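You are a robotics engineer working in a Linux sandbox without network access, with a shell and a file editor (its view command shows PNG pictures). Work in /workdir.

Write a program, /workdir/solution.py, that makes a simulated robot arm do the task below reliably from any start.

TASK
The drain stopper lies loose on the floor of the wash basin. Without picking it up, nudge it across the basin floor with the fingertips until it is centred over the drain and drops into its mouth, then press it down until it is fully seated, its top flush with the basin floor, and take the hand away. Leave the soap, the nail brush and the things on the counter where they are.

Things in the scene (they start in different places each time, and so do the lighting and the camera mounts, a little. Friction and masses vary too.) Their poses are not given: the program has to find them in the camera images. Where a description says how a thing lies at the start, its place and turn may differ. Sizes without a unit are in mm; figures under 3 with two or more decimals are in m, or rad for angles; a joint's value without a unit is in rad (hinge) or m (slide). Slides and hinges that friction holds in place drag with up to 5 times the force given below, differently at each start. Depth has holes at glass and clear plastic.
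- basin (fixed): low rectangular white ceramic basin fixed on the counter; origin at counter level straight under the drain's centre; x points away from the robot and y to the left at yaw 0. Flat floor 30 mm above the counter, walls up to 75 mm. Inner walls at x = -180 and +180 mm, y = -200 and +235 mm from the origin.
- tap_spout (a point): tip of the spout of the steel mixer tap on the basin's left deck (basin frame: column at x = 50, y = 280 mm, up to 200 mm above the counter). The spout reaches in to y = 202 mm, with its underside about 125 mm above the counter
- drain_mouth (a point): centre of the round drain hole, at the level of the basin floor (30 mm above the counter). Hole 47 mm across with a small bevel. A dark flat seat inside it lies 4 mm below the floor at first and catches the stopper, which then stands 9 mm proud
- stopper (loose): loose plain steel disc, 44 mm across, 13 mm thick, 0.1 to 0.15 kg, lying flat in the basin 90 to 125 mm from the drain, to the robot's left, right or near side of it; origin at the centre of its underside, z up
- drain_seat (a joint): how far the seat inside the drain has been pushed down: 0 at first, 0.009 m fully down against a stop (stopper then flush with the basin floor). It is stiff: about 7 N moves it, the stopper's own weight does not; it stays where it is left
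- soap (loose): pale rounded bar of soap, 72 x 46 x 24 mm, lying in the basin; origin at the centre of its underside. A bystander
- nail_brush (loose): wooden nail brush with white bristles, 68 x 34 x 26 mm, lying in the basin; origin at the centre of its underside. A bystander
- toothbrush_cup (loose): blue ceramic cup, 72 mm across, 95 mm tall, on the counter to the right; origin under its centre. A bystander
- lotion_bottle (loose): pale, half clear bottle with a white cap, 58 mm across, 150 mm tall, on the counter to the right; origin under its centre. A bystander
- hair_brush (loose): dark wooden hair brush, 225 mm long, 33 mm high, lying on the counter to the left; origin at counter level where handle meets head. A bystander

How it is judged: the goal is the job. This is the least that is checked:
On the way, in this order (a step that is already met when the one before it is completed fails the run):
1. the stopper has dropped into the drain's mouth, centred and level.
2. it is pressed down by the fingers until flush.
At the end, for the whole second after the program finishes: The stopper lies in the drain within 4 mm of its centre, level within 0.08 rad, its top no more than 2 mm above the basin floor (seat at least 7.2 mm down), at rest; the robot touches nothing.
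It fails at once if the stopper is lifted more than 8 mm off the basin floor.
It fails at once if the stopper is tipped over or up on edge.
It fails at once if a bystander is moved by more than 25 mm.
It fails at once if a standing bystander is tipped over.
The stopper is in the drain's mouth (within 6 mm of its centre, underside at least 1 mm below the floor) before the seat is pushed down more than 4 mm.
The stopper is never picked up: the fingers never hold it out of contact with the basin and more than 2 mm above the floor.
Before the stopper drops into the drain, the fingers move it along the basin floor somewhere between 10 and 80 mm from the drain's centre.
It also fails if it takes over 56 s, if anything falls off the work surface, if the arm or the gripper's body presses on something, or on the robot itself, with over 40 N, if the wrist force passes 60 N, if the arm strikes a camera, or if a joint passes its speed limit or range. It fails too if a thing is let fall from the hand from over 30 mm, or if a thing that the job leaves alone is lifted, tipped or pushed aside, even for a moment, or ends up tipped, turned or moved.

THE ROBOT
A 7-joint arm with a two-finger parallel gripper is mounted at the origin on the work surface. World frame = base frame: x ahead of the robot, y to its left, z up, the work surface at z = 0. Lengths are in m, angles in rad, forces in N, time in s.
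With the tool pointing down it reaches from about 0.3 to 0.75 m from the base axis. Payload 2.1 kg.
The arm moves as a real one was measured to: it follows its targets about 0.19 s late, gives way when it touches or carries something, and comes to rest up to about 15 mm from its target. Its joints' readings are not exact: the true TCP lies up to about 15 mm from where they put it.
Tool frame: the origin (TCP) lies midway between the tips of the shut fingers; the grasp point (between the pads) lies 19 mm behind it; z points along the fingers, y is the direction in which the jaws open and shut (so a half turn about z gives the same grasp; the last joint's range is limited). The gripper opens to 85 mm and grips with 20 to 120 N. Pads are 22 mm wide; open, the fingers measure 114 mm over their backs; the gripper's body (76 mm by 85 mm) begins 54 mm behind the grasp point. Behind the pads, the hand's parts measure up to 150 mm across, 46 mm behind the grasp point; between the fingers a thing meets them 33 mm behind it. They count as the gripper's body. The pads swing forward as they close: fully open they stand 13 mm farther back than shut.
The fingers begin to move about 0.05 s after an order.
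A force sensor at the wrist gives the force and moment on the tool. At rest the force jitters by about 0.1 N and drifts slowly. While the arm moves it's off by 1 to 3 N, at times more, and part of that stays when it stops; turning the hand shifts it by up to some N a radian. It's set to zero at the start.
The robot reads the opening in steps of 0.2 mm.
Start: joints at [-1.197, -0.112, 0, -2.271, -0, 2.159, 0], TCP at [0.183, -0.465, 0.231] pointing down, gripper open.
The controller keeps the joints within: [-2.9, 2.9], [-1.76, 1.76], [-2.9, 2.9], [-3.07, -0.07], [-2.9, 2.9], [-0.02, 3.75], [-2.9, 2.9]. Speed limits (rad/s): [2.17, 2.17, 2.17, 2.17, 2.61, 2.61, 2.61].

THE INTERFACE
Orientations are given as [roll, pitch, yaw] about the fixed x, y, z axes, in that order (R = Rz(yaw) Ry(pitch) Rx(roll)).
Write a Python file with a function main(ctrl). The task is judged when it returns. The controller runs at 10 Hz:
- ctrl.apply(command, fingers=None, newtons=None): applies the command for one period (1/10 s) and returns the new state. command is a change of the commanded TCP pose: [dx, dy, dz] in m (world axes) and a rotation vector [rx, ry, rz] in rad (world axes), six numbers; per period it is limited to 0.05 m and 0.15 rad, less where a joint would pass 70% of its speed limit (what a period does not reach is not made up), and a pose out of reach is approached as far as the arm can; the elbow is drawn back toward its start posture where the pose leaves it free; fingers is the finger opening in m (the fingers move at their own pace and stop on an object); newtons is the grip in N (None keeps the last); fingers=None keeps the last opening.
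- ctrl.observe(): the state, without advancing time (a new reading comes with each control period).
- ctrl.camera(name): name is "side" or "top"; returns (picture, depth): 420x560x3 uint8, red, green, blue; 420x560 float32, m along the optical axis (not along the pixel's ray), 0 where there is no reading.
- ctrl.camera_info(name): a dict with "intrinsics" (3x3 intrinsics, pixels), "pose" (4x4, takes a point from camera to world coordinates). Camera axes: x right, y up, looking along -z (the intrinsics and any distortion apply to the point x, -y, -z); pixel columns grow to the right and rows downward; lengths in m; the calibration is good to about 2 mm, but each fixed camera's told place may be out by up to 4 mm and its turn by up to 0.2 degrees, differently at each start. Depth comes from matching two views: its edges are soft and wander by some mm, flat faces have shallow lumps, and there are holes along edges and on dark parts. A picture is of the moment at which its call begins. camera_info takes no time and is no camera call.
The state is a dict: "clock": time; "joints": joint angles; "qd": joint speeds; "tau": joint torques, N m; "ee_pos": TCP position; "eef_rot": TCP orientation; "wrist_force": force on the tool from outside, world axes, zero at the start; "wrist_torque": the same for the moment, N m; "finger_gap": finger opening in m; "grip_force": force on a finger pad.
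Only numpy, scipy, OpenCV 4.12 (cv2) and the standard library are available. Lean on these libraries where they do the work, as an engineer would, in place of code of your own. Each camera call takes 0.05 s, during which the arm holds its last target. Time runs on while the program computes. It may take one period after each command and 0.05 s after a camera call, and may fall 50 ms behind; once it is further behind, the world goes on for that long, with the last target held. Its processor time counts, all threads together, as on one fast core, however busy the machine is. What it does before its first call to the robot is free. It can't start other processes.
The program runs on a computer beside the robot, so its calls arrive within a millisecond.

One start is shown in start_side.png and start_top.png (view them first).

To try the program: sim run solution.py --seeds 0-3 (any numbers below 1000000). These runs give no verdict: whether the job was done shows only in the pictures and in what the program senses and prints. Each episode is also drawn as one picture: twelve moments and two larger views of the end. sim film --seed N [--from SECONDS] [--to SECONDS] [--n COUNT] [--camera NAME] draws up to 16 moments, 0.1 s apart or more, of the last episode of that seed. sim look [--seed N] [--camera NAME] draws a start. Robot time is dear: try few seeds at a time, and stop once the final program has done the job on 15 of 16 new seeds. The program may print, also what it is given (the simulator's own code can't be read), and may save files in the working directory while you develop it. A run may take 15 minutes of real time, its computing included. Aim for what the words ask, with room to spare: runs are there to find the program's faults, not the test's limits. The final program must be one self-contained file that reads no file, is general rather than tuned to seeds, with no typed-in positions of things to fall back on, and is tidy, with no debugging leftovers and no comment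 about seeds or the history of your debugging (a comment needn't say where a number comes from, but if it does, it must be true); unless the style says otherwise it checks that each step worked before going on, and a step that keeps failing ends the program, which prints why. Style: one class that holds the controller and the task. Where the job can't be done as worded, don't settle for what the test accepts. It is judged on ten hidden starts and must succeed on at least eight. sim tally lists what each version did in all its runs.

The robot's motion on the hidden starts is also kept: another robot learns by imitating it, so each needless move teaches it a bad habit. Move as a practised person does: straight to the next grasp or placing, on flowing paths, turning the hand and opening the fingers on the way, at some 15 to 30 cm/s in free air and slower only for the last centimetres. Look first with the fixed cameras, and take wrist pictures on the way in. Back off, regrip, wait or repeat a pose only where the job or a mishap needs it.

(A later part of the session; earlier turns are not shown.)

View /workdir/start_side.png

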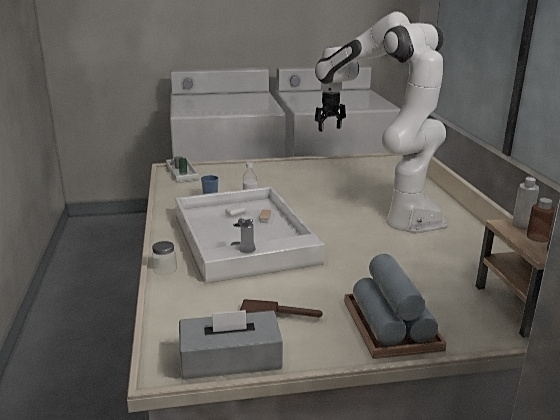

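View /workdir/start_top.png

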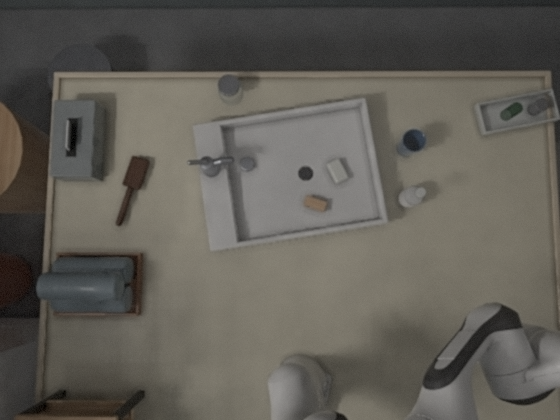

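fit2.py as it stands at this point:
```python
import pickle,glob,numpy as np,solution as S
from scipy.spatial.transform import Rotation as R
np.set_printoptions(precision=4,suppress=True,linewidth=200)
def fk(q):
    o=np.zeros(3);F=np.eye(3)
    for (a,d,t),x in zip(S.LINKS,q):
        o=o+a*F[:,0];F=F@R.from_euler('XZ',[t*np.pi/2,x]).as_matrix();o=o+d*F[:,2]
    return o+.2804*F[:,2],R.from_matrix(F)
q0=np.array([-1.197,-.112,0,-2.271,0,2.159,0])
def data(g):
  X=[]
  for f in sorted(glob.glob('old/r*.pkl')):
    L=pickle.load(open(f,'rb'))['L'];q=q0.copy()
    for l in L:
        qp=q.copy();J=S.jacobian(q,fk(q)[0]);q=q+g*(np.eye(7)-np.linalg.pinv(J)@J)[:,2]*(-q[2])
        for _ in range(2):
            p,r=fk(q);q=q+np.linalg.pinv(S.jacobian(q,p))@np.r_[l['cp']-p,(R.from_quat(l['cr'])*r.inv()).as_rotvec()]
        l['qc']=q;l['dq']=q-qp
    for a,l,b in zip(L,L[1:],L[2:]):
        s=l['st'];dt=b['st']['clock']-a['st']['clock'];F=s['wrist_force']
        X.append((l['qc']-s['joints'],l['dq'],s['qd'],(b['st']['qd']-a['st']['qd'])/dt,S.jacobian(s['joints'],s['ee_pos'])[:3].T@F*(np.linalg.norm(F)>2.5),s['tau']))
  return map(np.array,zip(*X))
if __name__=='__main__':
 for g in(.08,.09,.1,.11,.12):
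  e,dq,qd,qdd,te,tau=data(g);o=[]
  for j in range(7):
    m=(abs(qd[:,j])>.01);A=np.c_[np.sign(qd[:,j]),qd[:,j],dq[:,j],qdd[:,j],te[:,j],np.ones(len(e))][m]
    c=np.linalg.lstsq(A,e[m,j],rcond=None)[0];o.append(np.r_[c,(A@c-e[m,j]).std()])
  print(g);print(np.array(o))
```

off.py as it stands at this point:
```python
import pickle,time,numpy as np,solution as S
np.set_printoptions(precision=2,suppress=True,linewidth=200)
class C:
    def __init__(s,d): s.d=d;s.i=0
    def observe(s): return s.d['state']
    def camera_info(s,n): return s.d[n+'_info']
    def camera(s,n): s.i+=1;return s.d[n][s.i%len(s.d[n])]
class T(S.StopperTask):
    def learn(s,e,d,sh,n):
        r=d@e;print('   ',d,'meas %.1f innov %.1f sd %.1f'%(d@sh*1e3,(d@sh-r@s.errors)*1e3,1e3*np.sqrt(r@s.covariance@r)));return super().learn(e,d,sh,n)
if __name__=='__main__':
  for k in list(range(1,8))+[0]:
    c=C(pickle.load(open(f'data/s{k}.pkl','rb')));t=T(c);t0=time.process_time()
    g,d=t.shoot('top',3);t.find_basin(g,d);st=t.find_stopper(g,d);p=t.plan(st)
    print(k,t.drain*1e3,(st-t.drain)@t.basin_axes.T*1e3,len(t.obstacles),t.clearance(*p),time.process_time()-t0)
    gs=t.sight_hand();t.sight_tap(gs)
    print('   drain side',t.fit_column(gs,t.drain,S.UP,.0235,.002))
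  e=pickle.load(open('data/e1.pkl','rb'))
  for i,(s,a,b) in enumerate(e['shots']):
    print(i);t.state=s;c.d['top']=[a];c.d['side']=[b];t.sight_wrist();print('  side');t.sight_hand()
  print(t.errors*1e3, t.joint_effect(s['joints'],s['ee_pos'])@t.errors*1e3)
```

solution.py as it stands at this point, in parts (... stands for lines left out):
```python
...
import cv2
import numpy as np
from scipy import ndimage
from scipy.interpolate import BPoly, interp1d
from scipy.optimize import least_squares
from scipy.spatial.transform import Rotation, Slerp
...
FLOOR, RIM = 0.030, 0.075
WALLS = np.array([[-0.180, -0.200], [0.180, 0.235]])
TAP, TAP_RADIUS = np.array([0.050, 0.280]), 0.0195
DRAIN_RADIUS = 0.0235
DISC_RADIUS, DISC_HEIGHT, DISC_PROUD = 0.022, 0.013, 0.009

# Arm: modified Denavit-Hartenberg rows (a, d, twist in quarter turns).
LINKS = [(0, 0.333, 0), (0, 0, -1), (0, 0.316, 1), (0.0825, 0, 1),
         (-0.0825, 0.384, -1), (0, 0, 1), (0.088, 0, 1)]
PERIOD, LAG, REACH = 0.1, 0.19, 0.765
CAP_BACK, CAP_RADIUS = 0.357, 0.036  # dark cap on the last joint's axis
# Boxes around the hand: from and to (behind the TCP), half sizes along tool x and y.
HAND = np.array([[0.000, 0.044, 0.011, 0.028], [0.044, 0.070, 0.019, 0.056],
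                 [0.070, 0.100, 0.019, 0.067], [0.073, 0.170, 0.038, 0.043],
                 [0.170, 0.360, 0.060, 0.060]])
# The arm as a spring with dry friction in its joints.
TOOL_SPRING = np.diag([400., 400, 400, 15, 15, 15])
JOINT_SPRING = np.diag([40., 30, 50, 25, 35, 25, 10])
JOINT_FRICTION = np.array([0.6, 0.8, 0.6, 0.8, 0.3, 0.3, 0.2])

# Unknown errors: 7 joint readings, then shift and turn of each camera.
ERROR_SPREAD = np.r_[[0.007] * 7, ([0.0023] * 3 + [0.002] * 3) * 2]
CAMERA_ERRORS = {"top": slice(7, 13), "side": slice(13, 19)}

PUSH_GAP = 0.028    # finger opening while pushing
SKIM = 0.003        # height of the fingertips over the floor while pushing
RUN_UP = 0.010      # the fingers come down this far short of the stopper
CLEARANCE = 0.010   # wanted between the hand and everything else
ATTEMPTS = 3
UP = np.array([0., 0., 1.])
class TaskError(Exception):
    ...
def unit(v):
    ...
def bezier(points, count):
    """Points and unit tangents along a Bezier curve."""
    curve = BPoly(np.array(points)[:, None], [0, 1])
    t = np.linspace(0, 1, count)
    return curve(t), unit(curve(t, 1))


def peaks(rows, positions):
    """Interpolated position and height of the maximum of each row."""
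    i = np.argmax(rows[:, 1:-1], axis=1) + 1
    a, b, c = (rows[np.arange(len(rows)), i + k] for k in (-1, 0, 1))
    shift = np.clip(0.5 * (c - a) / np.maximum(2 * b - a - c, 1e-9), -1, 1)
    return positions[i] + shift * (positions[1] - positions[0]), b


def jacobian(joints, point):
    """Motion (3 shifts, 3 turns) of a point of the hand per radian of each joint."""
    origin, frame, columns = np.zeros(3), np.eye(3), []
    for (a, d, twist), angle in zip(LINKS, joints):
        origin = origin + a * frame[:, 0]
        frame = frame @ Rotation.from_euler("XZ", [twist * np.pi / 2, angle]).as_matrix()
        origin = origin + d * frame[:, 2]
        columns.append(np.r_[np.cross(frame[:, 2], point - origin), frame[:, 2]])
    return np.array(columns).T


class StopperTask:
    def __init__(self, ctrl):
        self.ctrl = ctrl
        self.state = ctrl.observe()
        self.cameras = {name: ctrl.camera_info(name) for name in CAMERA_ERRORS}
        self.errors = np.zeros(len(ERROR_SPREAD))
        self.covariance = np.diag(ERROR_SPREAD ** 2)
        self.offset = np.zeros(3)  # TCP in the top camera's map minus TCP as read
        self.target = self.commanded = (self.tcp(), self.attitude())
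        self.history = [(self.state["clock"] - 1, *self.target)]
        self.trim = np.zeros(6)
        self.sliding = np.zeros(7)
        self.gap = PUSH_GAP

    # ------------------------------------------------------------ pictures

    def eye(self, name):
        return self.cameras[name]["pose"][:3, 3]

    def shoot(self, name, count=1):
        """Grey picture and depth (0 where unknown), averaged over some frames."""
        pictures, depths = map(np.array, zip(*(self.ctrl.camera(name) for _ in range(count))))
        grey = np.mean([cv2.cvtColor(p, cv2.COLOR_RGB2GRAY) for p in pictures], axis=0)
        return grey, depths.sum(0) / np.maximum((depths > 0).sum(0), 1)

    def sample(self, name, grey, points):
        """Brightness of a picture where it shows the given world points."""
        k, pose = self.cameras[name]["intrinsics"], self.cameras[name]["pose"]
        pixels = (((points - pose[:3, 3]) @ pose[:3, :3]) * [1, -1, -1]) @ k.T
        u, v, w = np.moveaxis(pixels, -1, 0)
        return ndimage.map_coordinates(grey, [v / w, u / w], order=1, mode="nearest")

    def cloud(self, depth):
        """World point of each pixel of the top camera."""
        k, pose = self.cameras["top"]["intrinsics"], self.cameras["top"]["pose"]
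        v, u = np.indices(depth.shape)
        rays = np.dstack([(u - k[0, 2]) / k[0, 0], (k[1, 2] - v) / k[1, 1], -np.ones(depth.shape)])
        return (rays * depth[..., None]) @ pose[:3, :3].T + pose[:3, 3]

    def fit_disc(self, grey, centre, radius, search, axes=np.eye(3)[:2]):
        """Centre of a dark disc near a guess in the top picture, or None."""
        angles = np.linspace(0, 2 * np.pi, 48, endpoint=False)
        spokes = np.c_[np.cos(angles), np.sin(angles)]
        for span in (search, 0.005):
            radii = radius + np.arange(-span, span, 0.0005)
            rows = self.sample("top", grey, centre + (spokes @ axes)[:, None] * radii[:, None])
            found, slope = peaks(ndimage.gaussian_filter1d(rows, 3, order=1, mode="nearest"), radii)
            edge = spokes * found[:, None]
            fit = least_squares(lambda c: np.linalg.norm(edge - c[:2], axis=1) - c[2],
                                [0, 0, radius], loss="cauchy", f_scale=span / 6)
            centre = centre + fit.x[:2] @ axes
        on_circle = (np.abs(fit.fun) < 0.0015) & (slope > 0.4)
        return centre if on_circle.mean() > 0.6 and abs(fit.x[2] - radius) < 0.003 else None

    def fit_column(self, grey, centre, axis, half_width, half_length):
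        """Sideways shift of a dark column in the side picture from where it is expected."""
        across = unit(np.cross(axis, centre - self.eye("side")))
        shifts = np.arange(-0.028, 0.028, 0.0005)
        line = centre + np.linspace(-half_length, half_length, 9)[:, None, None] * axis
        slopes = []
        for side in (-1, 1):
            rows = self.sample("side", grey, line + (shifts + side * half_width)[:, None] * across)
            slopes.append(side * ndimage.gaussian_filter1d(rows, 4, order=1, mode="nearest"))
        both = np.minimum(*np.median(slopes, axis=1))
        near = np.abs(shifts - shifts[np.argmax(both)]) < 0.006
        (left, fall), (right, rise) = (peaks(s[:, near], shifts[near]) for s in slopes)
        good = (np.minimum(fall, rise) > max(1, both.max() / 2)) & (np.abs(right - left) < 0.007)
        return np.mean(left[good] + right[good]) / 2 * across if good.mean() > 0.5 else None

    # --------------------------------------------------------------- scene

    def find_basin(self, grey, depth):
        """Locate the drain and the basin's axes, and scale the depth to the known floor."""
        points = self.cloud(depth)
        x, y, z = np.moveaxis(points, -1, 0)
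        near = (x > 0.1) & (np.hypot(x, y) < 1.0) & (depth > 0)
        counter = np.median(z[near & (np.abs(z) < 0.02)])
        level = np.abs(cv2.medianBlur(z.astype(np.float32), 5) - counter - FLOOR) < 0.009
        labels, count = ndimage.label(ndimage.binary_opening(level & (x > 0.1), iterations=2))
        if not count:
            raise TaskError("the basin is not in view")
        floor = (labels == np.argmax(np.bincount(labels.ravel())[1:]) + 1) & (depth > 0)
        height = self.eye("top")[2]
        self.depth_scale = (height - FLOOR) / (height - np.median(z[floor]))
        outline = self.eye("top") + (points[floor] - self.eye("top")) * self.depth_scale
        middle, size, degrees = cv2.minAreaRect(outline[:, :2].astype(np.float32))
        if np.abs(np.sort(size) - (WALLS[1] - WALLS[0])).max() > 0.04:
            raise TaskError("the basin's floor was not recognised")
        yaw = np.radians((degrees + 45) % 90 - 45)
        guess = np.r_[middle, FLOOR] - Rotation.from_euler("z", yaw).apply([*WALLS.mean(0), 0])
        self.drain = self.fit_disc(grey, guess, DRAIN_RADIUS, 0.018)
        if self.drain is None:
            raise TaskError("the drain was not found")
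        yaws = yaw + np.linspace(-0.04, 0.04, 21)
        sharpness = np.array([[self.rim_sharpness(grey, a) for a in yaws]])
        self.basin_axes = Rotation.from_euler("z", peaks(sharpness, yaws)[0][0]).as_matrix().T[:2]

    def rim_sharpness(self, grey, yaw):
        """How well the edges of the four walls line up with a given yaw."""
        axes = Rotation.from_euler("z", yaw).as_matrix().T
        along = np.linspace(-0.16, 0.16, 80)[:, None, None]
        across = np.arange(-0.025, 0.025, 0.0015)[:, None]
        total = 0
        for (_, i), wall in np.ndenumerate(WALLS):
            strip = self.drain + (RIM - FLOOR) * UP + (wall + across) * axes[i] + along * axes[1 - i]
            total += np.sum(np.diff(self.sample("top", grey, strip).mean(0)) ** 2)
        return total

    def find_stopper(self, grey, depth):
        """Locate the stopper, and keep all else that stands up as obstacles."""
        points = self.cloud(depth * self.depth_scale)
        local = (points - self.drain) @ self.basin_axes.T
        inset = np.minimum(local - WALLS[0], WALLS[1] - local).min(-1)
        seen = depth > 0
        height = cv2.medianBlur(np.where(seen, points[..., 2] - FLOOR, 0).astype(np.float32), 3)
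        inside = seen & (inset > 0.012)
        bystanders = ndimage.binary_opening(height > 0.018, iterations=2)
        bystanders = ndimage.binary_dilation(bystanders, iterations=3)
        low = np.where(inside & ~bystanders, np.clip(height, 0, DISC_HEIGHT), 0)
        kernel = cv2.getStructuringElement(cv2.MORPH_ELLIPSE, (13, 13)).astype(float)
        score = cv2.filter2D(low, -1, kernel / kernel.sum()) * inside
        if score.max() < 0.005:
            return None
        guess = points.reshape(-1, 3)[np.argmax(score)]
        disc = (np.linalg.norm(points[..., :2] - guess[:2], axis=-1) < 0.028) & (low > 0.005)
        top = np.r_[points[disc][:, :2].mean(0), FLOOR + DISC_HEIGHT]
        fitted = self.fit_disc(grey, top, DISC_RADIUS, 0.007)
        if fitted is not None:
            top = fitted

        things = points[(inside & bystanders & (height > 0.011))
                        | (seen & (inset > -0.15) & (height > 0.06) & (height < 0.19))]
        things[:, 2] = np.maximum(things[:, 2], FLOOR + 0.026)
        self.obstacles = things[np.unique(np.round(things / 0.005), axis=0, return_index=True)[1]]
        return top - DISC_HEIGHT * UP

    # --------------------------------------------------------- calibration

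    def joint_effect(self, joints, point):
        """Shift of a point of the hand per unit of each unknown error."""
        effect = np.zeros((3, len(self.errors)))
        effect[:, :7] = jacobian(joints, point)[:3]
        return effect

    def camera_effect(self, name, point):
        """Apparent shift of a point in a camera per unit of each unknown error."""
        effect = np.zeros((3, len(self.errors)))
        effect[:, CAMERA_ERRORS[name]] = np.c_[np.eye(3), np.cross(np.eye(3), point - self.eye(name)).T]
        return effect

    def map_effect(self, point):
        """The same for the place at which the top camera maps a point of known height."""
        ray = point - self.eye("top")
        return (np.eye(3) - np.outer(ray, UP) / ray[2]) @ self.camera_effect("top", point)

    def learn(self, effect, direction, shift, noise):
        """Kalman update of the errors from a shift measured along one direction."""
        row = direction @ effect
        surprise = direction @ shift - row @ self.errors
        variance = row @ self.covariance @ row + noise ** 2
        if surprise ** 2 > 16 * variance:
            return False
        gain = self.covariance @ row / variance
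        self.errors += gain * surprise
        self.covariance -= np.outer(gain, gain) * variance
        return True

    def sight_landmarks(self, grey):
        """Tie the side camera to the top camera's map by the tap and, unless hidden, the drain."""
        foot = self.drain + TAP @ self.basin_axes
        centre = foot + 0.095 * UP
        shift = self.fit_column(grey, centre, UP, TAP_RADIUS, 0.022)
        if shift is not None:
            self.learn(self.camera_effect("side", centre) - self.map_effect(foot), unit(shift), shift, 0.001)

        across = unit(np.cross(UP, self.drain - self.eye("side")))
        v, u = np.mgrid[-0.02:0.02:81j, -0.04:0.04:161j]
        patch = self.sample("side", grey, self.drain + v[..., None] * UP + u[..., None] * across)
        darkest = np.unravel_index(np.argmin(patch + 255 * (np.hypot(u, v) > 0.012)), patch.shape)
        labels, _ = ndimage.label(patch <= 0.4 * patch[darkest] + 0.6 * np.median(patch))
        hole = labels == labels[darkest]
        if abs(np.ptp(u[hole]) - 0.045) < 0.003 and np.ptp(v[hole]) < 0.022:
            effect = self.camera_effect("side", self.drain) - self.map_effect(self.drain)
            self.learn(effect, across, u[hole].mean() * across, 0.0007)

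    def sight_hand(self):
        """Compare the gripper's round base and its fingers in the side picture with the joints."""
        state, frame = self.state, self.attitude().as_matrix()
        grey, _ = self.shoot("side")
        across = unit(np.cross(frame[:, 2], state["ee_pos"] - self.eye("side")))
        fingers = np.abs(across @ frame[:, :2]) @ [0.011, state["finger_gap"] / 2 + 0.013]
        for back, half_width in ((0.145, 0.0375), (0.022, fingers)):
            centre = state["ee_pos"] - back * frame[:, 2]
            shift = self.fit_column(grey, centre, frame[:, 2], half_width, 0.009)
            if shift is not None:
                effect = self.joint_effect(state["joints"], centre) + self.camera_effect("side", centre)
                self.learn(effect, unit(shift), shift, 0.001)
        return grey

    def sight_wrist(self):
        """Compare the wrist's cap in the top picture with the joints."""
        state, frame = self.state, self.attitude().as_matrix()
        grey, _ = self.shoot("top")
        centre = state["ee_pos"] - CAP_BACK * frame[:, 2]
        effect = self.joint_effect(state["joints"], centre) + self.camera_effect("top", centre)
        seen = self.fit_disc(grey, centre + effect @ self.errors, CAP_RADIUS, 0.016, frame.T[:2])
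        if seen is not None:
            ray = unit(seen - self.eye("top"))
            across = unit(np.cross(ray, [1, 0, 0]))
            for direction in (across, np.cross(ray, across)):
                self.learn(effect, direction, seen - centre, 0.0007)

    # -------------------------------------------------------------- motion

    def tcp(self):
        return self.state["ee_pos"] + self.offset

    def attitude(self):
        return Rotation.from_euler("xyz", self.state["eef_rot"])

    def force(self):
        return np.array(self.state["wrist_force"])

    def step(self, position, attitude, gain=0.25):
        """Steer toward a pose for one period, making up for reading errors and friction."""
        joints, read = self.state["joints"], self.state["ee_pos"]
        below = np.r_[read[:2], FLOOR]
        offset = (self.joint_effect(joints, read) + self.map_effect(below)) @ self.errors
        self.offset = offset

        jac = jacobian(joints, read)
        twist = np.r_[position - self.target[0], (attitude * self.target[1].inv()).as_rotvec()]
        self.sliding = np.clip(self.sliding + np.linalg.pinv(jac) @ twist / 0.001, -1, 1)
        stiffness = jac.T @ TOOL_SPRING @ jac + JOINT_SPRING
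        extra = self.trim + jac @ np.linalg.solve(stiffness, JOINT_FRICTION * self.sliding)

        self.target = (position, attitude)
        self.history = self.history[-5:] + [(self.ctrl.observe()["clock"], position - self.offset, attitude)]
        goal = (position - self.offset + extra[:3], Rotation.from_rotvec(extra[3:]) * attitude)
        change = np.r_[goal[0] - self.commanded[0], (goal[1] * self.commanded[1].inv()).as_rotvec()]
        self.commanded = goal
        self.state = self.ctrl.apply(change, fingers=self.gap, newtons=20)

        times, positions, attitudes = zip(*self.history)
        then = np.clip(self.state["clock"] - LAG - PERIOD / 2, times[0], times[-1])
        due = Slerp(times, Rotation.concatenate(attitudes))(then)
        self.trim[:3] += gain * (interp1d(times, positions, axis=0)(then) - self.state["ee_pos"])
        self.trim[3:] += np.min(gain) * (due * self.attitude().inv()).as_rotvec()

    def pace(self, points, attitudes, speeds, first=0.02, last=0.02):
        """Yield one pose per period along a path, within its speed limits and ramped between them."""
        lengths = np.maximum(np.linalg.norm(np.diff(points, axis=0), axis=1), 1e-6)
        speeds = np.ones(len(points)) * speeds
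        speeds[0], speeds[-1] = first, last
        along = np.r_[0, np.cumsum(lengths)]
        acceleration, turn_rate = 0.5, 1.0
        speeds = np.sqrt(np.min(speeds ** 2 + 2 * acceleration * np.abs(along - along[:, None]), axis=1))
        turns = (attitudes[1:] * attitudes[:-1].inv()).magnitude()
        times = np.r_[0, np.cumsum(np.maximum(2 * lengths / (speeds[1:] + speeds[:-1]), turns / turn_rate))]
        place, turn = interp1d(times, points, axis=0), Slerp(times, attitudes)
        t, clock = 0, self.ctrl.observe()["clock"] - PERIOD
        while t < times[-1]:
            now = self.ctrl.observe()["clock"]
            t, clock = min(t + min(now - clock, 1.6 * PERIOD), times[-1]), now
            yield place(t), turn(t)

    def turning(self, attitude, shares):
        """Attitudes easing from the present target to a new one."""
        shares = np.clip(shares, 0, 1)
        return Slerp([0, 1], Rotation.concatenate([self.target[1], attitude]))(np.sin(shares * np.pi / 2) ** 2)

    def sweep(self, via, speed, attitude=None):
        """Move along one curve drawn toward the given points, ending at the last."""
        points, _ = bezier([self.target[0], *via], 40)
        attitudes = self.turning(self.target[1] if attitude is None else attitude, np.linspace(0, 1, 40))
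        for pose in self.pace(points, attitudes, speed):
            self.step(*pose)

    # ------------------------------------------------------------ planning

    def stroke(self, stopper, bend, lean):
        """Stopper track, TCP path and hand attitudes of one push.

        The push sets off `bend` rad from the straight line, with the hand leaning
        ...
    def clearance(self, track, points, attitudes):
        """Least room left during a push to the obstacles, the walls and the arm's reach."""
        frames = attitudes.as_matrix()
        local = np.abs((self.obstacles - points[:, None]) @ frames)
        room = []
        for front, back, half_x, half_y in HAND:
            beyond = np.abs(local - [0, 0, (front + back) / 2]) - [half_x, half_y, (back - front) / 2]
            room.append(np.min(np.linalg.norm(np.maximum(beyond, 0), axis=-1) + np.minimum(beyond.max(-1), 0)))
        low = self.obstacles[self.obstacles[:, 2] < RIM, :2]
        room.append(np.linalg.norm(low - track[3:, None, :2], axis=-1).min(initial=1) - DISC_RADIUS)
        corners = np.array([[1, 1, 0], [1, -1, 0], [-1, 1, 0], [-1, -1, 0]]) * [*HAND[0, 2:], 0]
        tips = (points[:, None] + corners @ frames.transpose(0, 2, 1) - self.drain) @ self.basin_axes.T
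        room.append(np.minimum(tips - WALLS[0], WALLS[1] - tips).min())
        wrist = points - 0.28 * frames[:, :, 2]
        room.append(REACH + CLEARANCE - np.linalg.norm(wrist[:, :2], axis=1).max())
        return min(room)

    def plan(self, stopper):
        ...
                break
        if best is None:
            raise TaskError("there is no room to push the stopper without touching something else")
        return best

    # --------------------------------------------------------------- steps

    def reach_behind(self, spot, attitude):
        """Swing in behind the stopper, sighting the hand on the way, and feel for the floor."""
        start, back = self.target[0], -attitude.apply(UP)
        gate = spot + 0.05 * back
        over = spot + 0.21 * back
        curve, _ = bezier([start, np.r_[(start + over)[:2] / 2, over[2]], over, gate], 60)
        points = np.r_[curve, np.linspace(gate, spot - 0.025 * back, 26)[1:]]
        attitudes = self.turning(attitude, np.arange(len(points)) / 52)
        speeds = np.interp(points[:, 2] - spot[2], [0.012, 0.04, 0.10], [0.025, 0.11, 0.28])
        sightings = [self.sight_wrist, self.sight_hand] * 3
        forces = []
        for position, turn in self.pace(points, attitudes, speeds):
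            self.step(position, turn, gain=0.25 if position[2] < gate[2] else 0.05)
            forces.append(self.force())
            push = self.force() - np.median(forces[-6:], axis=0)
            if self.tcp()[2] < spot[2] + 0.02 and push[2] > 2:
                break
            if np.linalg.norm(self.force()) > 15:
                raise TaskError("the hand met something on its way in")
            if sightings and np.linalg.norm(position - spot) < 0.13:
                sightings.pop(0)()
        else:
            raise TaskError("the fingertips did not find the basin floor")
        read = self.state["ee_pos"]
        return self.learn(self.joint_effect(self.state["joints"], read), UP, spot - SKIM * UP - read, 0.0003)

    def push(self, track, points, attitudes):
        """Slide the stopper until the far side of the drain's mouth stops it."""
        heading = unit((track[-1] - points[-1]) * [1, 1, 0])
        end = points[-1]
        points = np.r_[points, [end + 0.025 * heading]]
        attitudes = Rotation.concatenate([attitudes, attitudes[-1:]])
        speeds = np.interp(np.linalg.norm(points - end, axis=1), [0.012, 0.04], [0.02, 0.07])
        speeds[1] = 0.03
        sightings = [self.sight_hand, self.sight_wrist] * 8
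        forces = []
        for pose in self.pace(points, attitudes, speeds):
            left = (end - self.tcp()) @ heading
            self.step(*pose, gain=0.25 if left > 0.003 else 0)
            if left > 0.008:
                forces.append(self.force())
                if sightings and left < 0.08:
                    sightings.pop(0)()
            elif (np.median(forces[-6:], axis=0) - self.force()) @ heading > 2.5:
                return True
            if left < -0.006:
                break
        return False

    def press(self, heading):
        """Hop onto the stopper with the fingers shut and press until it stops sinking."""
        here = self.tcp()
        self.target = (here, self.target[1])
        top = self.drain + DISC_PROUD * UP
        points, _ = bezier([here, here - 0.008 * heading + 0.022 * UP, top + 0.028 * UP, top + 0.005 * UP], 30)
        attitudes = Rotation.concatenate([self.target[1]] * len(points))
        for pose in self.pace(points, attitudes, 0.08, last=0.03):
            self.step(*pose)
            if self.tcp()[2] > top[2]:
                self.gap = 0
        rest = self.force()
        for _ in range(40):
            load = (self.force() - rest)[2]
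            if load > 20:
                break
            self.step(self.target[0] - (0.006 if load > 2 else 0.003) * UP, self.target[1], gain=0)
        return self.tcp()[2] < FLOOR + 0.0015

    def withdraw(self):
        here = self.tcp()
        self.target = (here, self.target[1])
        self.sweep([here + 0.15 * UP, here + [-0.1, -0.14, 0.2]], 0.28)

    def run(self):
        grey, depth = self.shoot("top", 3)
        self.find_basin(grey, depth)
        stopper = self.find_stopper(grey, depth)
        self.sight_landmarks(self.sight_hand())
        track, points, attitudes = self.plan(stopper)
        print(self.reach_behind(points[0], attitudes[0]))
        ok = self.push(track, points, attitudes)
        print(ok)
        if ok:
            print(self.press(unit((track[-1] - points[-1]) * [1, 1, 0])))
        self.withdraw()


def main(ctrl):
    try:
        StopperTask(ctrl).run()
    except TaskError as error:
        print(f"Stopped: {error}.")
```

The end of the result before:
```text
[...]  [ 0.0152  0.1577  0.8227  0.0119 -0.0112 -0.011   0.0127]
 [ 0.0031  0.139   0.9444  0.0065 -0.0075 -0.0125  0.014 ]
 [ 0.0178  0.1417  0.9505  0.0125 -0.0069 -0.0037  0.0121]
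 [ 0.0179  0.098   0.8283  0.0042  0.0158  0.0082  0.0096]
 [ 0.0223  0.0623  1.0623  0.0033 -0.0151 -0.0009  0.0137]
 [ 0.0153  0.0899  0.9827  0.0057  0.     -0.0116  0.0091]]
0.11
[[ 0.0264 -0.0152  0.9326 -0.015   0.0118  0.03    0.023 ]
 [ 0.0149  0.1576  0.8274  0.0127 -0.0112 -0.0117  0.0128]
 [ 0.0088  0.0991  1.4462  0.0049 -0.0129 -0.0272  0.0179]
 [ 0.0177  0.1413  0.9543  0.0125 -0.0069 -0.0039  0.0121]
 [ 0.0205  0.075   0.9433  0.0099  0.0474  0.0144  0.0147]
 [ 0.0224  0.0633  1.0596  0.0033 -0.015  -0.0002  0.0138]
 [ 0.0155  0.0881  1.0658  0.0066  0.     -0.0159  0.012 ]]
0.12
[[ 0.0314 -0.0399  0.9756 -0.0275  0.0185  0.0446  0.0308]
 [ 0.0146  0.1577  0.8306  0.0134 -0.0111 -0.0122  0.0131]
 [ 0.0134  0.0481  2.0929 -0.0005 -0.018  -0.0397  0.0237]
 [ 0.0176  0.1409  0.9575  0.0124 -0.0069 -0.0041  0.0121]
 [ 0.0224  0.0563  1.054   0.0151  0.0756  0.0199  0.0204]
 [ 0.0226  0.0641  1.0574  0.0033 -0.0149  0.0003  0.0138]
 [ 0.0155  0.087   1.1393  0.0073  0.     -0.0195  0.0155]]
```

```bash
cd /workdir; cat > fit4.py <<'E'
from fit2 import *
from scipy.optimize import least_squares
def ik(q,cp,cr,g=.095):
    J=S.jacobian(q,fk(q)[0]);q=q+g*(np.eye(7)-np.linalg.pinv(J)@J)[:,2]*(-q[2])
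    for _ in range(2):
        p,r=fk(q);q=q+np.linalg.pinv(S.jacobian(q,p))@np.r_[cp-p,(cr*r.inv()).as_rotvec()]
    return q
def mass(q):
    o=np.zeros(3);F=np.eye(3);O=[];Z=[];M=np.zeros((7,7))
    ms=[4.97,.65,3.23,3.59,1.23,1.67,1.7];cs=[(0,0,-.05),(0,-.03,0),(.027,.039,-.066),(-.053,.104,.027),(-.012,.041,-.038),(.06,-.014,-.01),(0,0,.115)]
    for i,((a,d,t),x) in enumerate(zip(S.LINKS,q)):
        o=o+a*F[:,0];F=F@R.from_euler('XZ',[t*np.pi/2,x]).as_matrix();o=o+d*F[:,2];O.append(o);Z.append(F[:,2])
        Jv=np.cross(Z,o+F@cs[i]-np.array(O));M[:i+1,:i+1]+=ms[i]*(Jv@Jv.T+.004*np.array(Z)@np.array(Z).T)
    return M
H=.0125
p0=np.r_[400,15,40,30,50,25,35,25,10, .6,.8,.6,.8,.6,.5,.3, 4,6,5,5,3,2,1, 37,2, .03,.1]
def simstep(q,v,qf,qc,Jf,M,te,P,B,fr):
    mv=lambda A,x:np.einsum('nij,nj->ni',A,x);D=lambda x:x[:,:,None]*np.eye(7)
    a=Jf[:3].T@Jf[:3];b=Jf[3:].T@Jf[3:];c=lambda i:P[:,i,None,None]
    K=c(0)*a+c(1)*b+D(P[:,2:9]);Dm=c(23)*a+c(24)*b+D(P[:,16:23]);Mm=M+c(26)*np.eye(7)
    qf=qf+(qc-qf)*(1-np.exp(-H/P[:,25:26]))
    Ai=np.linalg.inv(Mm/H+Dm);v=mv(Ai,mv(Mm,v)/H+mv(K,qf-q)+te+B+fr)
    for _ in range(3):
        for j in range(7):
            n=np.clip(fr[:,j]-v[:,j]/Ai[:,j,j],-P[:,9+j],P[:,9+j]);v=v+Ai[:,:,j]*(n-fr[:,j])[:,None];fr[:,j]=n
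    return q+v*H,v,qf
if __name__=='__main__':
  runs=[]
  for f in sorted(glob.glob('old/r*.pkl')):
    L=pickle.load(open(f,'rb'))['L'];q=q0.copy()
    for l in L:
        s=l['st'];q=l['qc']=ik(q,l['cp'],R.from_quat(l['cr']));l['J']=S.jacobian(s['joints'],s['ee_pos']);l['M']=mass(s['joints']);l['z']=fk(s['joints'])[1].apply([0,0,1])
    runs.append(L)
  for back in (0.1734,0):
    for L in runs:
        for l in L:l['Jf']=S.jacobian(l['st']['joints'],l['st']['ee_pos']-back*l['z'])
    def res(X):
        P=p0*np.exp(X[:,:27]);out=[];n=len(X)
        for L in runs:
            q=np.tile(L[0]['st']['joints'],(n,1));v=np.tile(L[0]['st']['qd'],(n,1));qf=np.tile(L[0]['qc'],(n,1));fr=q*0
            for a,l in zip(L,L[1:]):
                s=l['st'];k=round((s['clock']-a['st']['clock'])/H)
                for i in range(k):q,v,qf=simstep(q,v,qf,(l if i>=k-8 else a)['qc'],l['Jf'],l['M'],0,P,X[:,27:],fr)
                if np.linalg.norm(s['wrist_force'])>2.3 or np.linalg.norm(a['st']['wrist_force'])>2.3:q[:]=s['joints'];v[:]=s['qd']
                else:out.append((q-s['joints'])@l['J'].T*[1e3,1e3,1e3,150,150,150])
        return np.hstack(out+[X*2])
    def jac(x):
        r=res(np.vstack([x,x+np.eye(34)*.01]));return (r[1:]-r[0]).T/.01
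    f=least_squares(lambda x:res(x[None])[0],np.zeros(34),jac,loss='soft_l1',max_nfev=25);p=p0*np.exp(f.x[:27])
    print(back,res(f.x[None]*0)[0,:-34].reshape(-1,6).std(0),f.fun[:-34].reshape(-1,6).std(0))
    for n,s in dict(Kx=p[:2],Kq=p[2:9],fr=p[9:16],Dq=p[16:23],Dx=p[23:25],dl=p[25:27],bias=f.x[-7:]).items():print(n,s)
    np.save(f'fit_{back}.npy',f.x)
E
time OMP_NUM_THREADS=1 python fit4.py
```

```text
0.1734 [10.7316 13.8379 11.7108  0.9158  0.9974  4.0712] [1.6523 0.8272 3.3194 0.4595 0.4125 0.2514]
Kx [262.2881   9.5731]
Kq [33.9422 31.4444 37.5858 12.5465 25.4601 21.0114  9.8567]
fr [0.6788 0.8392 0.4941 0.3669 0.5289 0.5249 0.2611]
Dq [3.1372 5.979  3.8611 2.8144 2.5804 2.0782 1.0939]
Dx [23.905  1.272]
dl [0.1356 0.1399]
bias [-0.0638  0.7267 -0.0646 -0.2125 -0.0815 -0.1313  0.0344]
0 [11.6892 14.1911 11.0822  1.0102  1.7555  4.0741] [1.8615 1.0655 3.2591 0.56   0.5003 0.4928]
Kx [199.3001  10.7525]
Kq [ 96.6077  62.483  104.5406  31.6353  95.1051  44.565   34.8138]
fr [0.6853 1.1803 0.702  0.7535 1.757  1.1037 0.7234]
Dq [11.317  10.5991 12.3299  7.2209  9.9066  5.5275  3.8548]
Dx [13.6548  1.5466]
dl [0.1329 0.5021]
bias [ 0.0143  0.9365 -0.3035 -0.235  -0.3729 -0.1735  0.1669]

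real	0m53.233s
user	0m53.128s
sys	0m0.080s
```

```bash
cd /workdir; python - <<'E'
s=open('fit4.py').read()
s=s.replace("(l if i>=k-8 else a)['qc']","a['qc']+(l['qc']-a['qc'])*np.clip((i-(k-8)+1)/8,0,1)").replace("(0.1734,0)","(0.1734,)")
s=s.replace("l['cp'],R.from_quat(l['cr']));","l['cp']+[.0004,0,.0013],R.from_quat(l['cr']));")
s+="    print(np.round(f.fun[:-34].reshape(-1,6)[:105,:3].T,0))\n"
open('fit4.py','w').write(s)
E
OMP_NUM_THREADS=1 python fit4.py
```

```text
0.1734 [7.1336 8.2861 8.0554 0.8334 0.8657 2.4246] [1.6079 0.779  3.2921 0.4647 0.4011 0.1669]
Kx [308.885  11.276]
Kq [52.3881 35.5584 55.4157 14.852  34.1539 22.5339 10.142 ]
fr [0.8353 0.9962 0.6341 0.4325 0.7394 0.5838 0.2852]
Dq [4.9853 6.8774 5.1716 3.3632 3.2186 2.296  1.1389]
Dx [29.1812  1.5071]
dl [0.0899 0.1021]
bias [-0.0618  1.0991 -0.1134 -0.4851 -0.1064 -0.0984  0.0342]
[[-0. -0. -0. -0. -0. -1. -1. -1. -1. -1. -0. -0.  0.  0.  1.  1.  1.  1.  1.  0.  0.  0.  0.  0.  0.  1.  0. -1. -1. -1. -0.  0.  1.  1.  1.  1.  1.  1.  1.  1.  1.  0. -0. -1. -1. -0.  1.  1.  1.
   1.  1.  1.  1.  1.  1.  1.  1.  1.  0.  0.  0. -0. -0. -0. -0. -0. -0. -1.  0.  0.  1.  0.  1.  1.  2.  1.  1. -0.  0.  0.  0.  0.  0. -0. -0.  0.  1.  1.  1.  2.  2.  0.  1.  1.  0.  0. -0. -0.
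  -1. -1. -0. -0.  0.  0.  0.]
 [ 1.  1.  0. -0. -1. -1. -1. -1. -1. -1. -1. -0. -0.  0.  0.  1.  1.  0.  0.  0.  1.  1.  1.  0. -0. -0. -0.  1.  1.  1.  1.  0. -0.  0.  1.  1.  1.  1.  1.  1.  0.  1.  2.  1. -1. -2. -1. -1. -0.
   0.  0. -0. -0. -0. -0. -0.  0.  0.  0. -0. -0. -0.  0. -0. -0. -0. -1. -2. -1. -1. -1. -0.  0.  0.  0.  0.  0.  0.  0. -0. -1. -1. -0.  0.  1.  1.  1.  1.  1.  0. -0.  1.  0. -0. -1. -1. -1. -1.
  -1. -1. -1. -1. -1. -1. -1.]
 [ 0.  1.  1.  0.  0. -0. -1. -1. -2. -2. -2. -2. -1. -1. -1. -1. -1. -1. -1. -1. -0. -0. -0. -0. -1. -1. -1. -1. -1. -1. -1. -0. -0. -0. -0. -0.  0.  0.  0.  0.  1. -0. -1. -1. -1. -1.  0.  1.  1.
   1.  1.  1.  1.  1.  1.  1.  1.  1.  1.  1.  1.  1.  1.  1.  1.  1.  1.  0.  0. -0. -1. -1. -1.  0.  1.  2.  1. -1. -0.  1.  1.  1. -0. -2. -2. -2. -2. -1. -1. -0. -0. -0.  0.  0.  0.  0. -0. -0.
  -1. -1. -1. -1. -1. -1. -0.]]
```

```bash
cd /workdir; cat > o3.py <<'E'
import pickle,sys,numpy as np,solution as S,cv2
from off import C
A=[]
for k in sys.argv[1:]:
    d=pickle.load(open(f'data/r{k}.pkl','rb'));t=S.StopperTask(C({'state':d['shots'][0][1],**{n+'_info':v for n,v in d['cams'].items()}}));B=[]
    for n,st,im,dep in [s for s in d['shots'][1:] if s[0]=='top'][:5]:
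        t.state=st;F=t.attitude().as_matrix();c=st['ee_pos']-S.CAP_BACK*F[:,2];v,u=np.mgrid[.075:-.075:-.0005,-.075:.075:.0005]
        p=t.sample('top',im.astype(float),c+v[...,None]*[1,0,0]+u[...,None]*[0,-1,0]);p=cv2.cvtColor(np.clip(p*1.5,0,255).astype('u1'),8)
        r=t.fit_disc(im.astype(float),c,S.CAP_RADIUS,.016,F.T[:2])
        if r is not None:cv2.circle(p,(round(150-(r-c)[1]*2000),round(150-(r-c)[0]*2000)),round(S.CAP_RADIUS*2000),(0,0,255))
        B.append(p)
    A.append(np.hstack(B))
cv2.imwrite('a.png',np.vstack(A))
E
python o3.py 18365 59152 54287 97426
```

View /workdir/a.png

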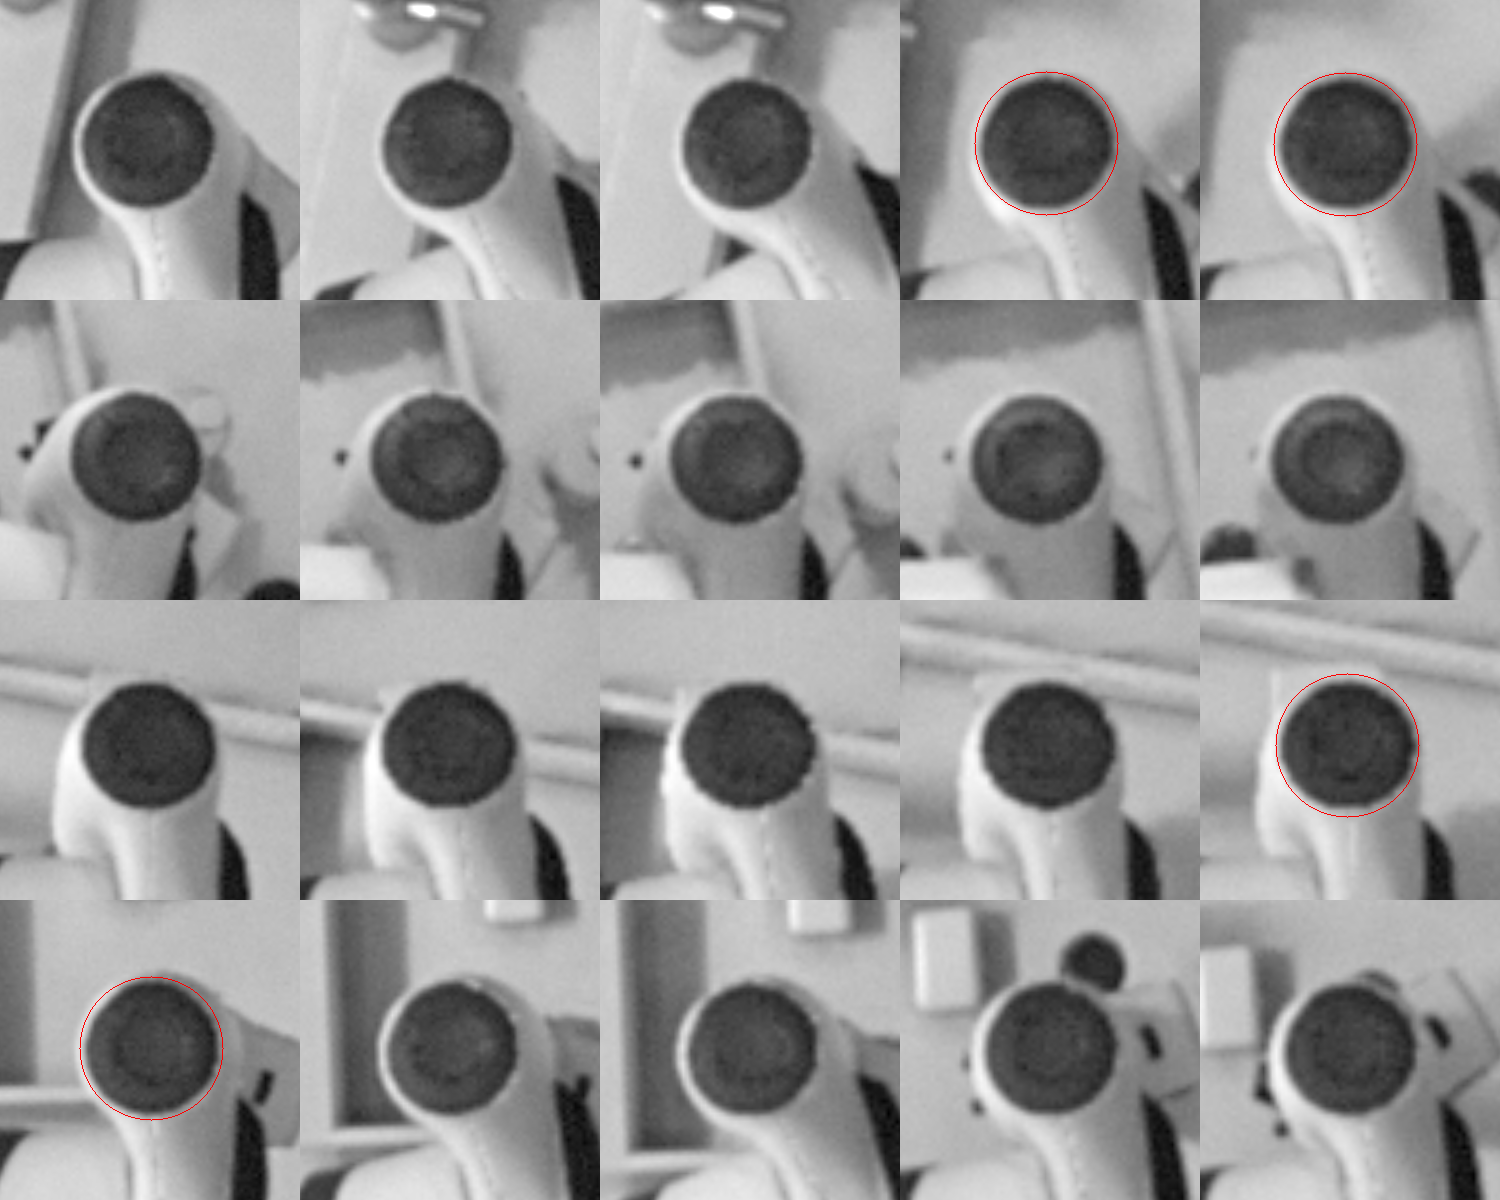

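```bash
cd /workdir; python - <<'E'
s=open('solution.py').read()
def between(a,b,new):
    global s
    i=s.index(a);j=s.index(b,i);s=s[:i]+new+s[j:]
s=s.replace("0.357, 0.036","0.357, 0.0328")
s=s.replace("PERIOD, LAG, REACH = 0.1, 0.19, 0.765","PERIOD, REACH = 0.1, 0.765\nFLANGE_BACK, WRIST_BACK = 0.173, 0.280  # distances behind the TCP")
s=s.replace("points - 0.28 * frames","points - WRIST_BACK * frames")
between("# The arm as a spring","CAMERA_ERRORS =",'''# The arm as a damped spring with dry friction in its joints.
FLANGE_SPRING = np.diag([310., 310, 310, 11, 11, 11])
JOINT_SPRING = np.diag([52., 36, 55, 15, 34, 23, 10])
JOINT_FRICTION = np.array([0.83, 1.0, 0.63, 0.43, 0.74, 0.58, 0.28])
EXTRA_DAMPING = np.array([0, 3.4, 0, 1.9, 0, 0, 0])  # beyond what gives all joints one lag
ELBOW_PULL = 0.095  # share of joint 3's angle that the controller takes back per period
LAG = 0.19
GAIN = 0.25
PGAIN = 0.0
SMOOTH = 0.002

# Unknown errors: 7 joint readings, then shift and turn of each camera.
ERROR_SPREAD = np.r_[[0.007] * 4, 0.012, 0.015, 0.007, ([0.0023] * 3 + [0.002] * 3) * 2]
''')
s=s.replace("16 * variance","12 * variance")
between("        self.history = [(","        self.gap = PUSH_GAP",'''        self.aim = self.target  # the target in terms of the readings
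        self.lagging = np.zeros((2, 6))
        self.trim = np.zeros(6)
        self.miss = np.zeros(6)
        self.sliding = np.zeros(7)
''')
between("    def step(","    def pace(",'''    def step(self, position, attitude, stiff=1):
        """Steer toward a pose for one period, making up for reading errors and friction.

        `stiff` (one number, or one for each axis) is 0 where the hand is to give way.
        """
        joints, read, clock = self.state["joints"], self.state["ee_pos"], self.state["clock"]
        self.offset = (self.joint_effect(joints, read) + self.map_effect(np.r_[read[:2], FLOOR])) @ self.errors
        aim = (position - self.offset, attitude)
        advance = difference(aim, self.aim)
        self.target, self.aim = (position, attitude), aim

        jac = jacobian(joints, read)
        flange = jacobian(joints, read - FLANGE_BACK * attitude.apply(UP))
        elbow = -ELBOW_PULL * joints[2] * np.eye(7)[2]
        turns = elbow + np.linalg.pinv(jac) @ (advance - jac @ elbow)
        self.sliding = np.clip(self.sliding + turns / SMOOTH, -1, 1)
        drag = JOINT_FRICTION * self.sliding + EXTRA_DAMPING * turns / PERIOD
        lead = (jac @ np.linalg.solve(flange.T @ FLANGE_SPRING @ flange + JOINT_SPRING, drag)
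                + self.trim + PGAIN * self.miss)
        change = difference(moved(aim, lead), self.commanded)
        change /= max(1, np.linalg.norm(change[:3]) / 0.045, np.linalg.norm(change[3:]) / 0.145)
        self.commanded = moved(self.commanded, change)
        self.state = self.ctrl.apply(change, fingers=self.gap, newtons=20)

        # Correct only what the arm's usual lag (two first-order stages) does not explain.
        idle = round((self.state["clock"] - clock - PERIOD) / 0.01)
        for share in [0] * idle + [0.01 / PERIOD] * round(PERIOD / 0.01):
            flow = self.lagging * 0.01 / (LAG / 2)
            self.lagging += [share * advance - flow[0], flow[0] - flow[1]]
        self.miss = difference(aim, (self.state["ee_pos"], self.attitude())) - self.lagging.sum(0)
        self.miss[:3] *= stiff
        self.trim += GAIN * self.miss

    def ease_off(self):
        """Stop pushing against a contact: the next move starts from where the hand is."""
        self.target = (self.tcp(), self.target[1])
        self.aim = (self.state["ee_pos"], self.aim[1])
        self.lagging[:] = 0

''')
s=s.replace('''def peaks(''','''def difference(pose, other):
    """Shift and rotation vector that take `other` to `pose`."""
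    return np.r_[pose[0] - other[0], (pose[1] * other[1].inv()).as_rotvec()]


def moved(pose, change):
    return pose[0] + change[:3], Rotation.from_rotvec(change[3:]) * pose[1]


def peaks(''')
s=s.replace("acceleration, turn_rate = 0.5, 1.0","acceleration, turn_rate = 0.5, 0.85")
between("    def sweep(","    # ------------------------------------------------------------ planning",'''    def glide(self, via, speed, last=0.02):
        """Poses along one curve drawn toward the given points and ending at the last."""
        points, _ = bezier([self.target[0], *via], 40)
        return self.pace(points, Rotation.concatenate([self.target[1]] * 40), speed, last=last)

''')
between("    def reach_behind(","def main(",'''    def reach_behind(self, spot, attitude):
        """Swing in behind the stopper, sighting the hand on the way, and feel for the floor."""
        start, back = self.target[0], -attitude.apply(UP)
        gate, over = (spot + back * height / back[2] for height in (0.055, 0.21))
        curve, _ = bezier([start, np.r_[(start + over)[:2] / 2, over[2]], over, gate], 60)
        points = np.r_[curve, np.linspace(gate, spot - 0.022 * back, 26)[1:]]
        attitudes = self.turning(attitude, np.arange(len(points)) / 50)
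        speeds = np.interp(points[:, 2] - spot[2], [0.008, 0.04, 0.12], [0.025, 0.11, 0.28])
        sightings = [self.sight_wrist, self.sight_hand] * 3
        forces = [self.force()]
        for pose in self.pace(points, attitudes, speeds):
            self.step(*pose)
            load = self.force() - np.median(forces[-6:], axis=0)
            forces.append(self.force())
            if load[2] > 2 and self.tcp()[2] < spot[2] + 0.015:
                break
            if np.linalg.norm(load) > 9:
                raise Mishap("the hand met something on its way in")
            if sightings and np.linalg.norm(pose[0] - spot) < 0.16:
                sightings.pop(0)()
        else:
            raise Mishap("the fingertips did not find the basin floor")
        self.ease_off()
        read = self.state["ee_pos"]
        if not self.learn(self.joint_effect(self.state["joints"], read), UP, spot - SKIM * UP - read, 0.0003):
            raise Mishap("the fingertips came down on something other than the basin floor")

    def push(self, points, attitudes, heading):
        """Slide the stopper until it drops into the drain's mouth and the far side stops it."""
        end = points[-1]
        points = np.r_[points, [end + 0.03 * heading]]
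        attitudes = Rotation.concatenate([attitudes, attitudes[-1:]])
        speeds = np.interp(np.linalg.norm(points - end, axis=1), [0.008, 0.04], [0.022, 0.08])
        speeds[1] = min(speeds[1], 0.03)
        sightings = [self.sight_hand, self.sight_wrist] * 2
        forces = [self.rest]
        for pose in self.pace(points, attitudes, speeds):
            before = (end - self.tcp()) @ heading
            self.step(*pose, stiff=before > 0)
            left = (end - self.tcp()) @ heading
            load = np.median(forces[-8:], axis=0) - self.force()
            if left > 0.006:
                forces.append(self.force())
                if np.linalg.norm((self.force() - self.rest)[:2]) > 15:
                    raise Mishap("the push was blocked short of the drain")
                if sightings and 0.015 < left < 0.06:
                    sightings.pop(0)()
            elif load @ heading > 1.8 and before - left < 0.001:
                return
            elif left < -0.011:
                break
        raise Mishap("the stopper did not drop into the drain")

    def back_off(self, heading):
        """Part from the stopper sideways: pads that rise while touching it would tip it."""
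        self.ease_off()
        start = self.tcp()
        for _ in range(10):
            self.step(self.target[0] - 0.002 * heading, self.target[1])
            if (start - self.tcp()) @ heading > 0.002:
                return
        raise TaskError("the fingers do not come away from the stopper")

    def press(self, heading):
        """Hop onto the stopper, shutting the fingers, and press until it is flush."""
        here, top = self.target[0], self.drain + DISC_PROUD * UP
        for pose in self.glide([here - 0.003 * heading + 0.026 * UP, top + 0.026 * UP, top + 0.004 * UP], 0.09, 0.03):
            self.step(*pose)
            if self.tcp()[2] > top[2] + 0.002:
                self.gap = 0
        rest, load = self.force(), np.zeros(3)
        for _ in range(50):
            before, touching = self.tcp()[2], load[2] > 2
            give = 0.0005 * load * [1, 1, 0] * touching
            sink = 0.005 if touching and load[2] < 25 else 0.003
            self.step(self.target[0] + give - sink * UP, self.target[1], stiff=not touching)
            load, height = self.force() - rest, self.tcp()[2]
            if load[2] > 2 and height > top[2] + 0.0025:
                raise Mishap("the stopper is not down in the drain's mouth")
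            if load[2] > 15 and height < FLOOR + 0.001 and before - height < 0.0003:
                return
            if np.linalg.norm(load) > 45:
                break
        raise TaskError(f"the stopper will not go down: it stands {1000 * (height - FLOOR):.1f} mm proud")

    def withdraw(self, to=None):
        """Lift the hand out of the basin, and carry on to a given place if there is one."""
        self.ease_off()
        here, back = self.tcp(), -self.target[1].apply(UP)
        via = [here + 0.12 * back] if to is None else [here + 0.24 * back / back[2]] * 2 + [to]
        for pose in self.glide(via, 0.28):
            self.step(*pose)

    def seat(self, stopper):
        """One try at the whole job, with the stopper at the given place."""
        track, points, attitudes = self.plan(stopper)
        heading = unit((track[-1] - points[-1]) * [1, 1, 0])
        self.gap = PUSH_GAP
        self.reach_behind(points[0], attitudes[0])
        try:
            self.push(points, attitudes, heading)
        finally:
            self.back_off(heading)
        self.press(heading)

    def run(self):
        lookout = self.tcp()
        grey, depth = self.shoot("top", 3)
        self.find_basin(grey, depth)
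        self.sight_landmarks(self.sight_hand())
        for tries_left in reversed(range(ATTEMPTS)):
            try:
                self.seat(self.find_stopper(grey, depth))
                break
            except TaskError as error:
                if self.tcp()[2] < lookout[2] - 0.02:
                    self.withdraw(lookout)
                if not (tries_left and isinstance(error, Mishap)):
                    raise
                print(f"Looking again: {error}.")
                grey, depth = self.shoot("top", 3)
        self.withdraw()
        print("The stopper is seated flush in the drain.")


''')
s=s.replace('''            load = self.force() - np.median(forces[-6:], axis=0)
''','''            self.rest = np.median(forces[-6:], axis=0)
            load = self.force() - self.rest
''').replace('''        self.gap = PUSH_GAP

    # ---''','''        self.rest = np.zeros(3)  # what the force sensor reads in free air
        self.gap = PUSH_GAP

    # ---''')
s=s.replace('''        if score.max() < 0.005:
            return None''','''        if score.max() < 0.005:
            raise Mishap("the stopper was not found")''')
s=s.replace('''def unit(''','''class Mishap(TaskError):
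    """A step went wrong in a way that a fresh look and another try may put right."""


def unit(''')
s=s.replace("`stiff` (one number, or one for each axis) is 0 where the hand is to give way.","Unless `stiff`, the hand is left to give way to what it touches.").replace("stiff=1)","stiff=True)")
open('solution.py','w').write(s)
E
cat > tune.py <<'E'
from fit4 import *
import sys,multiprocessing as mp
X=np.load('fit_0.1734.npy')
class Fake:
    def __init__(s,rng):
        s.P=(p0*np.exp(X[:27]+np.r_[np.zeros(9),rng.normal(0,.15,7),np.zeros(11)]))[None];s.q=q0[None].copy();s.v=s.q*0;s.qf=s.q.copy();s.qc=q0.copy();s.fr=s.q*0;s.t=0;s.c=fk(q0);s.up()
    def up(s):
        p,r=fk(s.q[0]);s.st=dict(clock=s.t,joints=s.q[0].copy(),ee_pos=p,eef_rot=r.as_euler('xyz'),wrist_force=np.array([0,0,5.*(p[2]<.031+.011*abs(r.as_matrix()[2,0]))]))
    def observe(s):return dict(s.st,clock=s.t)
    def camera_info(s,n):T=np.eye(4);T[:3,3]=.4,0,1.3;return dict(pose=T)
    def go(s,qs):
        q=s.q[0];p,r=fk(q);Jf=S.jacobian(q,p-.1734*r.apply([0,0,1]));M=mass(q)
        for qc in qs:s.q,s.v,s.qf=simstep(s.q,s.v,s.qf,qc,Jf,M,0,s.P,X[None,27:],s.fr);s.t+=H
        s.up();return s.st
    def apply(s,ch,**k):
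        s.c=S.moved(s.c,ch);a=s.qc;s.qc=ik(a,*s.c);return s.go(np.linspace(a,s.qc,9)[1:])
class T(S.StopperTask):
    def sight_hand(s):s.ctrl.go([s.ctrl.qc]*4)
    sight_wrist=sight_hand
    def learn(s,*a):return True
    def step(s,*a,**k):
        super().step(*a,**k);s.tr.append(s.tcp())
        if s.gap==0 and s.tcp()[2]<.039:raise S.Mishap()
def one(a):
    cfg,k=a
    for n,v in cfg.items():setattr(S,n,v)
    rng=np.random.default_rng(k);t=T(Fake(rng));t.tr=[];t.drain=np.array([rng.uniform(.47,.63),rng.uniform(-.1,.1),.03]);an=k*.785
    tk,p,at=t.stroke(t.drain+rng.uniform(.055,.12)*np.array([np.cos(an),np.sin(an),0]),0,0);h=S.unit((tk[-1]-p[-1])*[1,1,0]);n=np.cross(S.UP,h)
    t.reach_behind(p[0],at[0]);a=np.array(t.tr);e1=np.linalg.norm((a[a[:,2]<.075]-p[0])[:,:2],axis=1).max();t.tr=[]
    try:t.push(p,at,h)
    except S.Mishap:pass
    a=np.array(t.tr)-p[-1];m=(a@h>-.01)&(a@h<.004)
    t.back_off(h)
    try:t.press(h)
    except S.Mishap:pass
    return np.array([e1,abs(a[m]@n).max(),abs(a@n).max(),abs(a[6:,2]).max(),np.linalg.norm((t.tcp()-t.drain)[:2])])*1e3
if __name__=='__main__':
  with mp.Pool(4) as P:
    for g,pg,sm in[(.25,0,.002),(.15,0,.002),(.25,.5,.002),(.25,1,.002),(.4,1,.002),(.4,1.6,.002),(.25,1,.0007),(.25,1,.005),(.15,.7,.002)]:
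        r=np.array(P.map(one,[(dict(GAIN=g,PGAIN=pg,SMOOTH=sm),k) for k in range(16)]));print(g,pg,sm,r.mean(0).round(1),r.max(0).round(1))
E
time OMP_NUM_THREADS=1 python tune.py
```

```text
0.25 0 0.002 [5.3 0.6 3.4 3.4 2.5] [9.6 1.6 7.  4.6 4.5]
0.15 0 0.002 [5.1 0.6 2.4 3.5 1.8] [8.6 1.5 4.2 5.  3.2]
0.25 0.5 0.002 [5.2 0.5 2.6 2.6 2.7] [8.  1.4 4.7 3.4 5.1]
0.25 1 0.002 [5.8 1.8 3.6 3.  3.2] [9.  4.4 7.2 7.6 5.2]
0.4 1 0.002 [7.4 4.1 6.3 5.7 3.8] [11.8 12.  12.  10.2  7. ]
multiprocessing.pool.RemoteTraceback: 
"""
Traceback (most recent call last):
  File "/workdir/tune.py", line 36, in one
    return np.array([e1,abs(a[m]@n).max(),abs(a@n).max(),abs(a[6:,2]).max(),np.linalg.norm((t.tcp()-t.drain)[:2])])*1e3
                        ~~~~~~~~~~~~~~~^^
ValueError: zero-size array to reduction operation maximum which has no identity
"""

The above exception was the direct cause of the following exception:

Traceback (most recent call last):
  File "/workdir/tune.py", line 40, in <module>
    r=np.array(P.map(one,[(dict(GAIN=g,PGAIN=pg,SMOOTH=sm),k) for k in range(16)]));print(g,pg,sm,r.mean(0).round(1),r.max(0).round(1))
               ~~~~~^^^^^^^^^^^^^^^^^^^^^^^^^^^^^^^^^^^^^^^^^^^^^^^^^^^^^^^^^^^^^^
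ValueError: zero-size array to reduction operation maximum which has no identity

real	0m11.950s
user	0m41.208s
sys	0m0.233s
```

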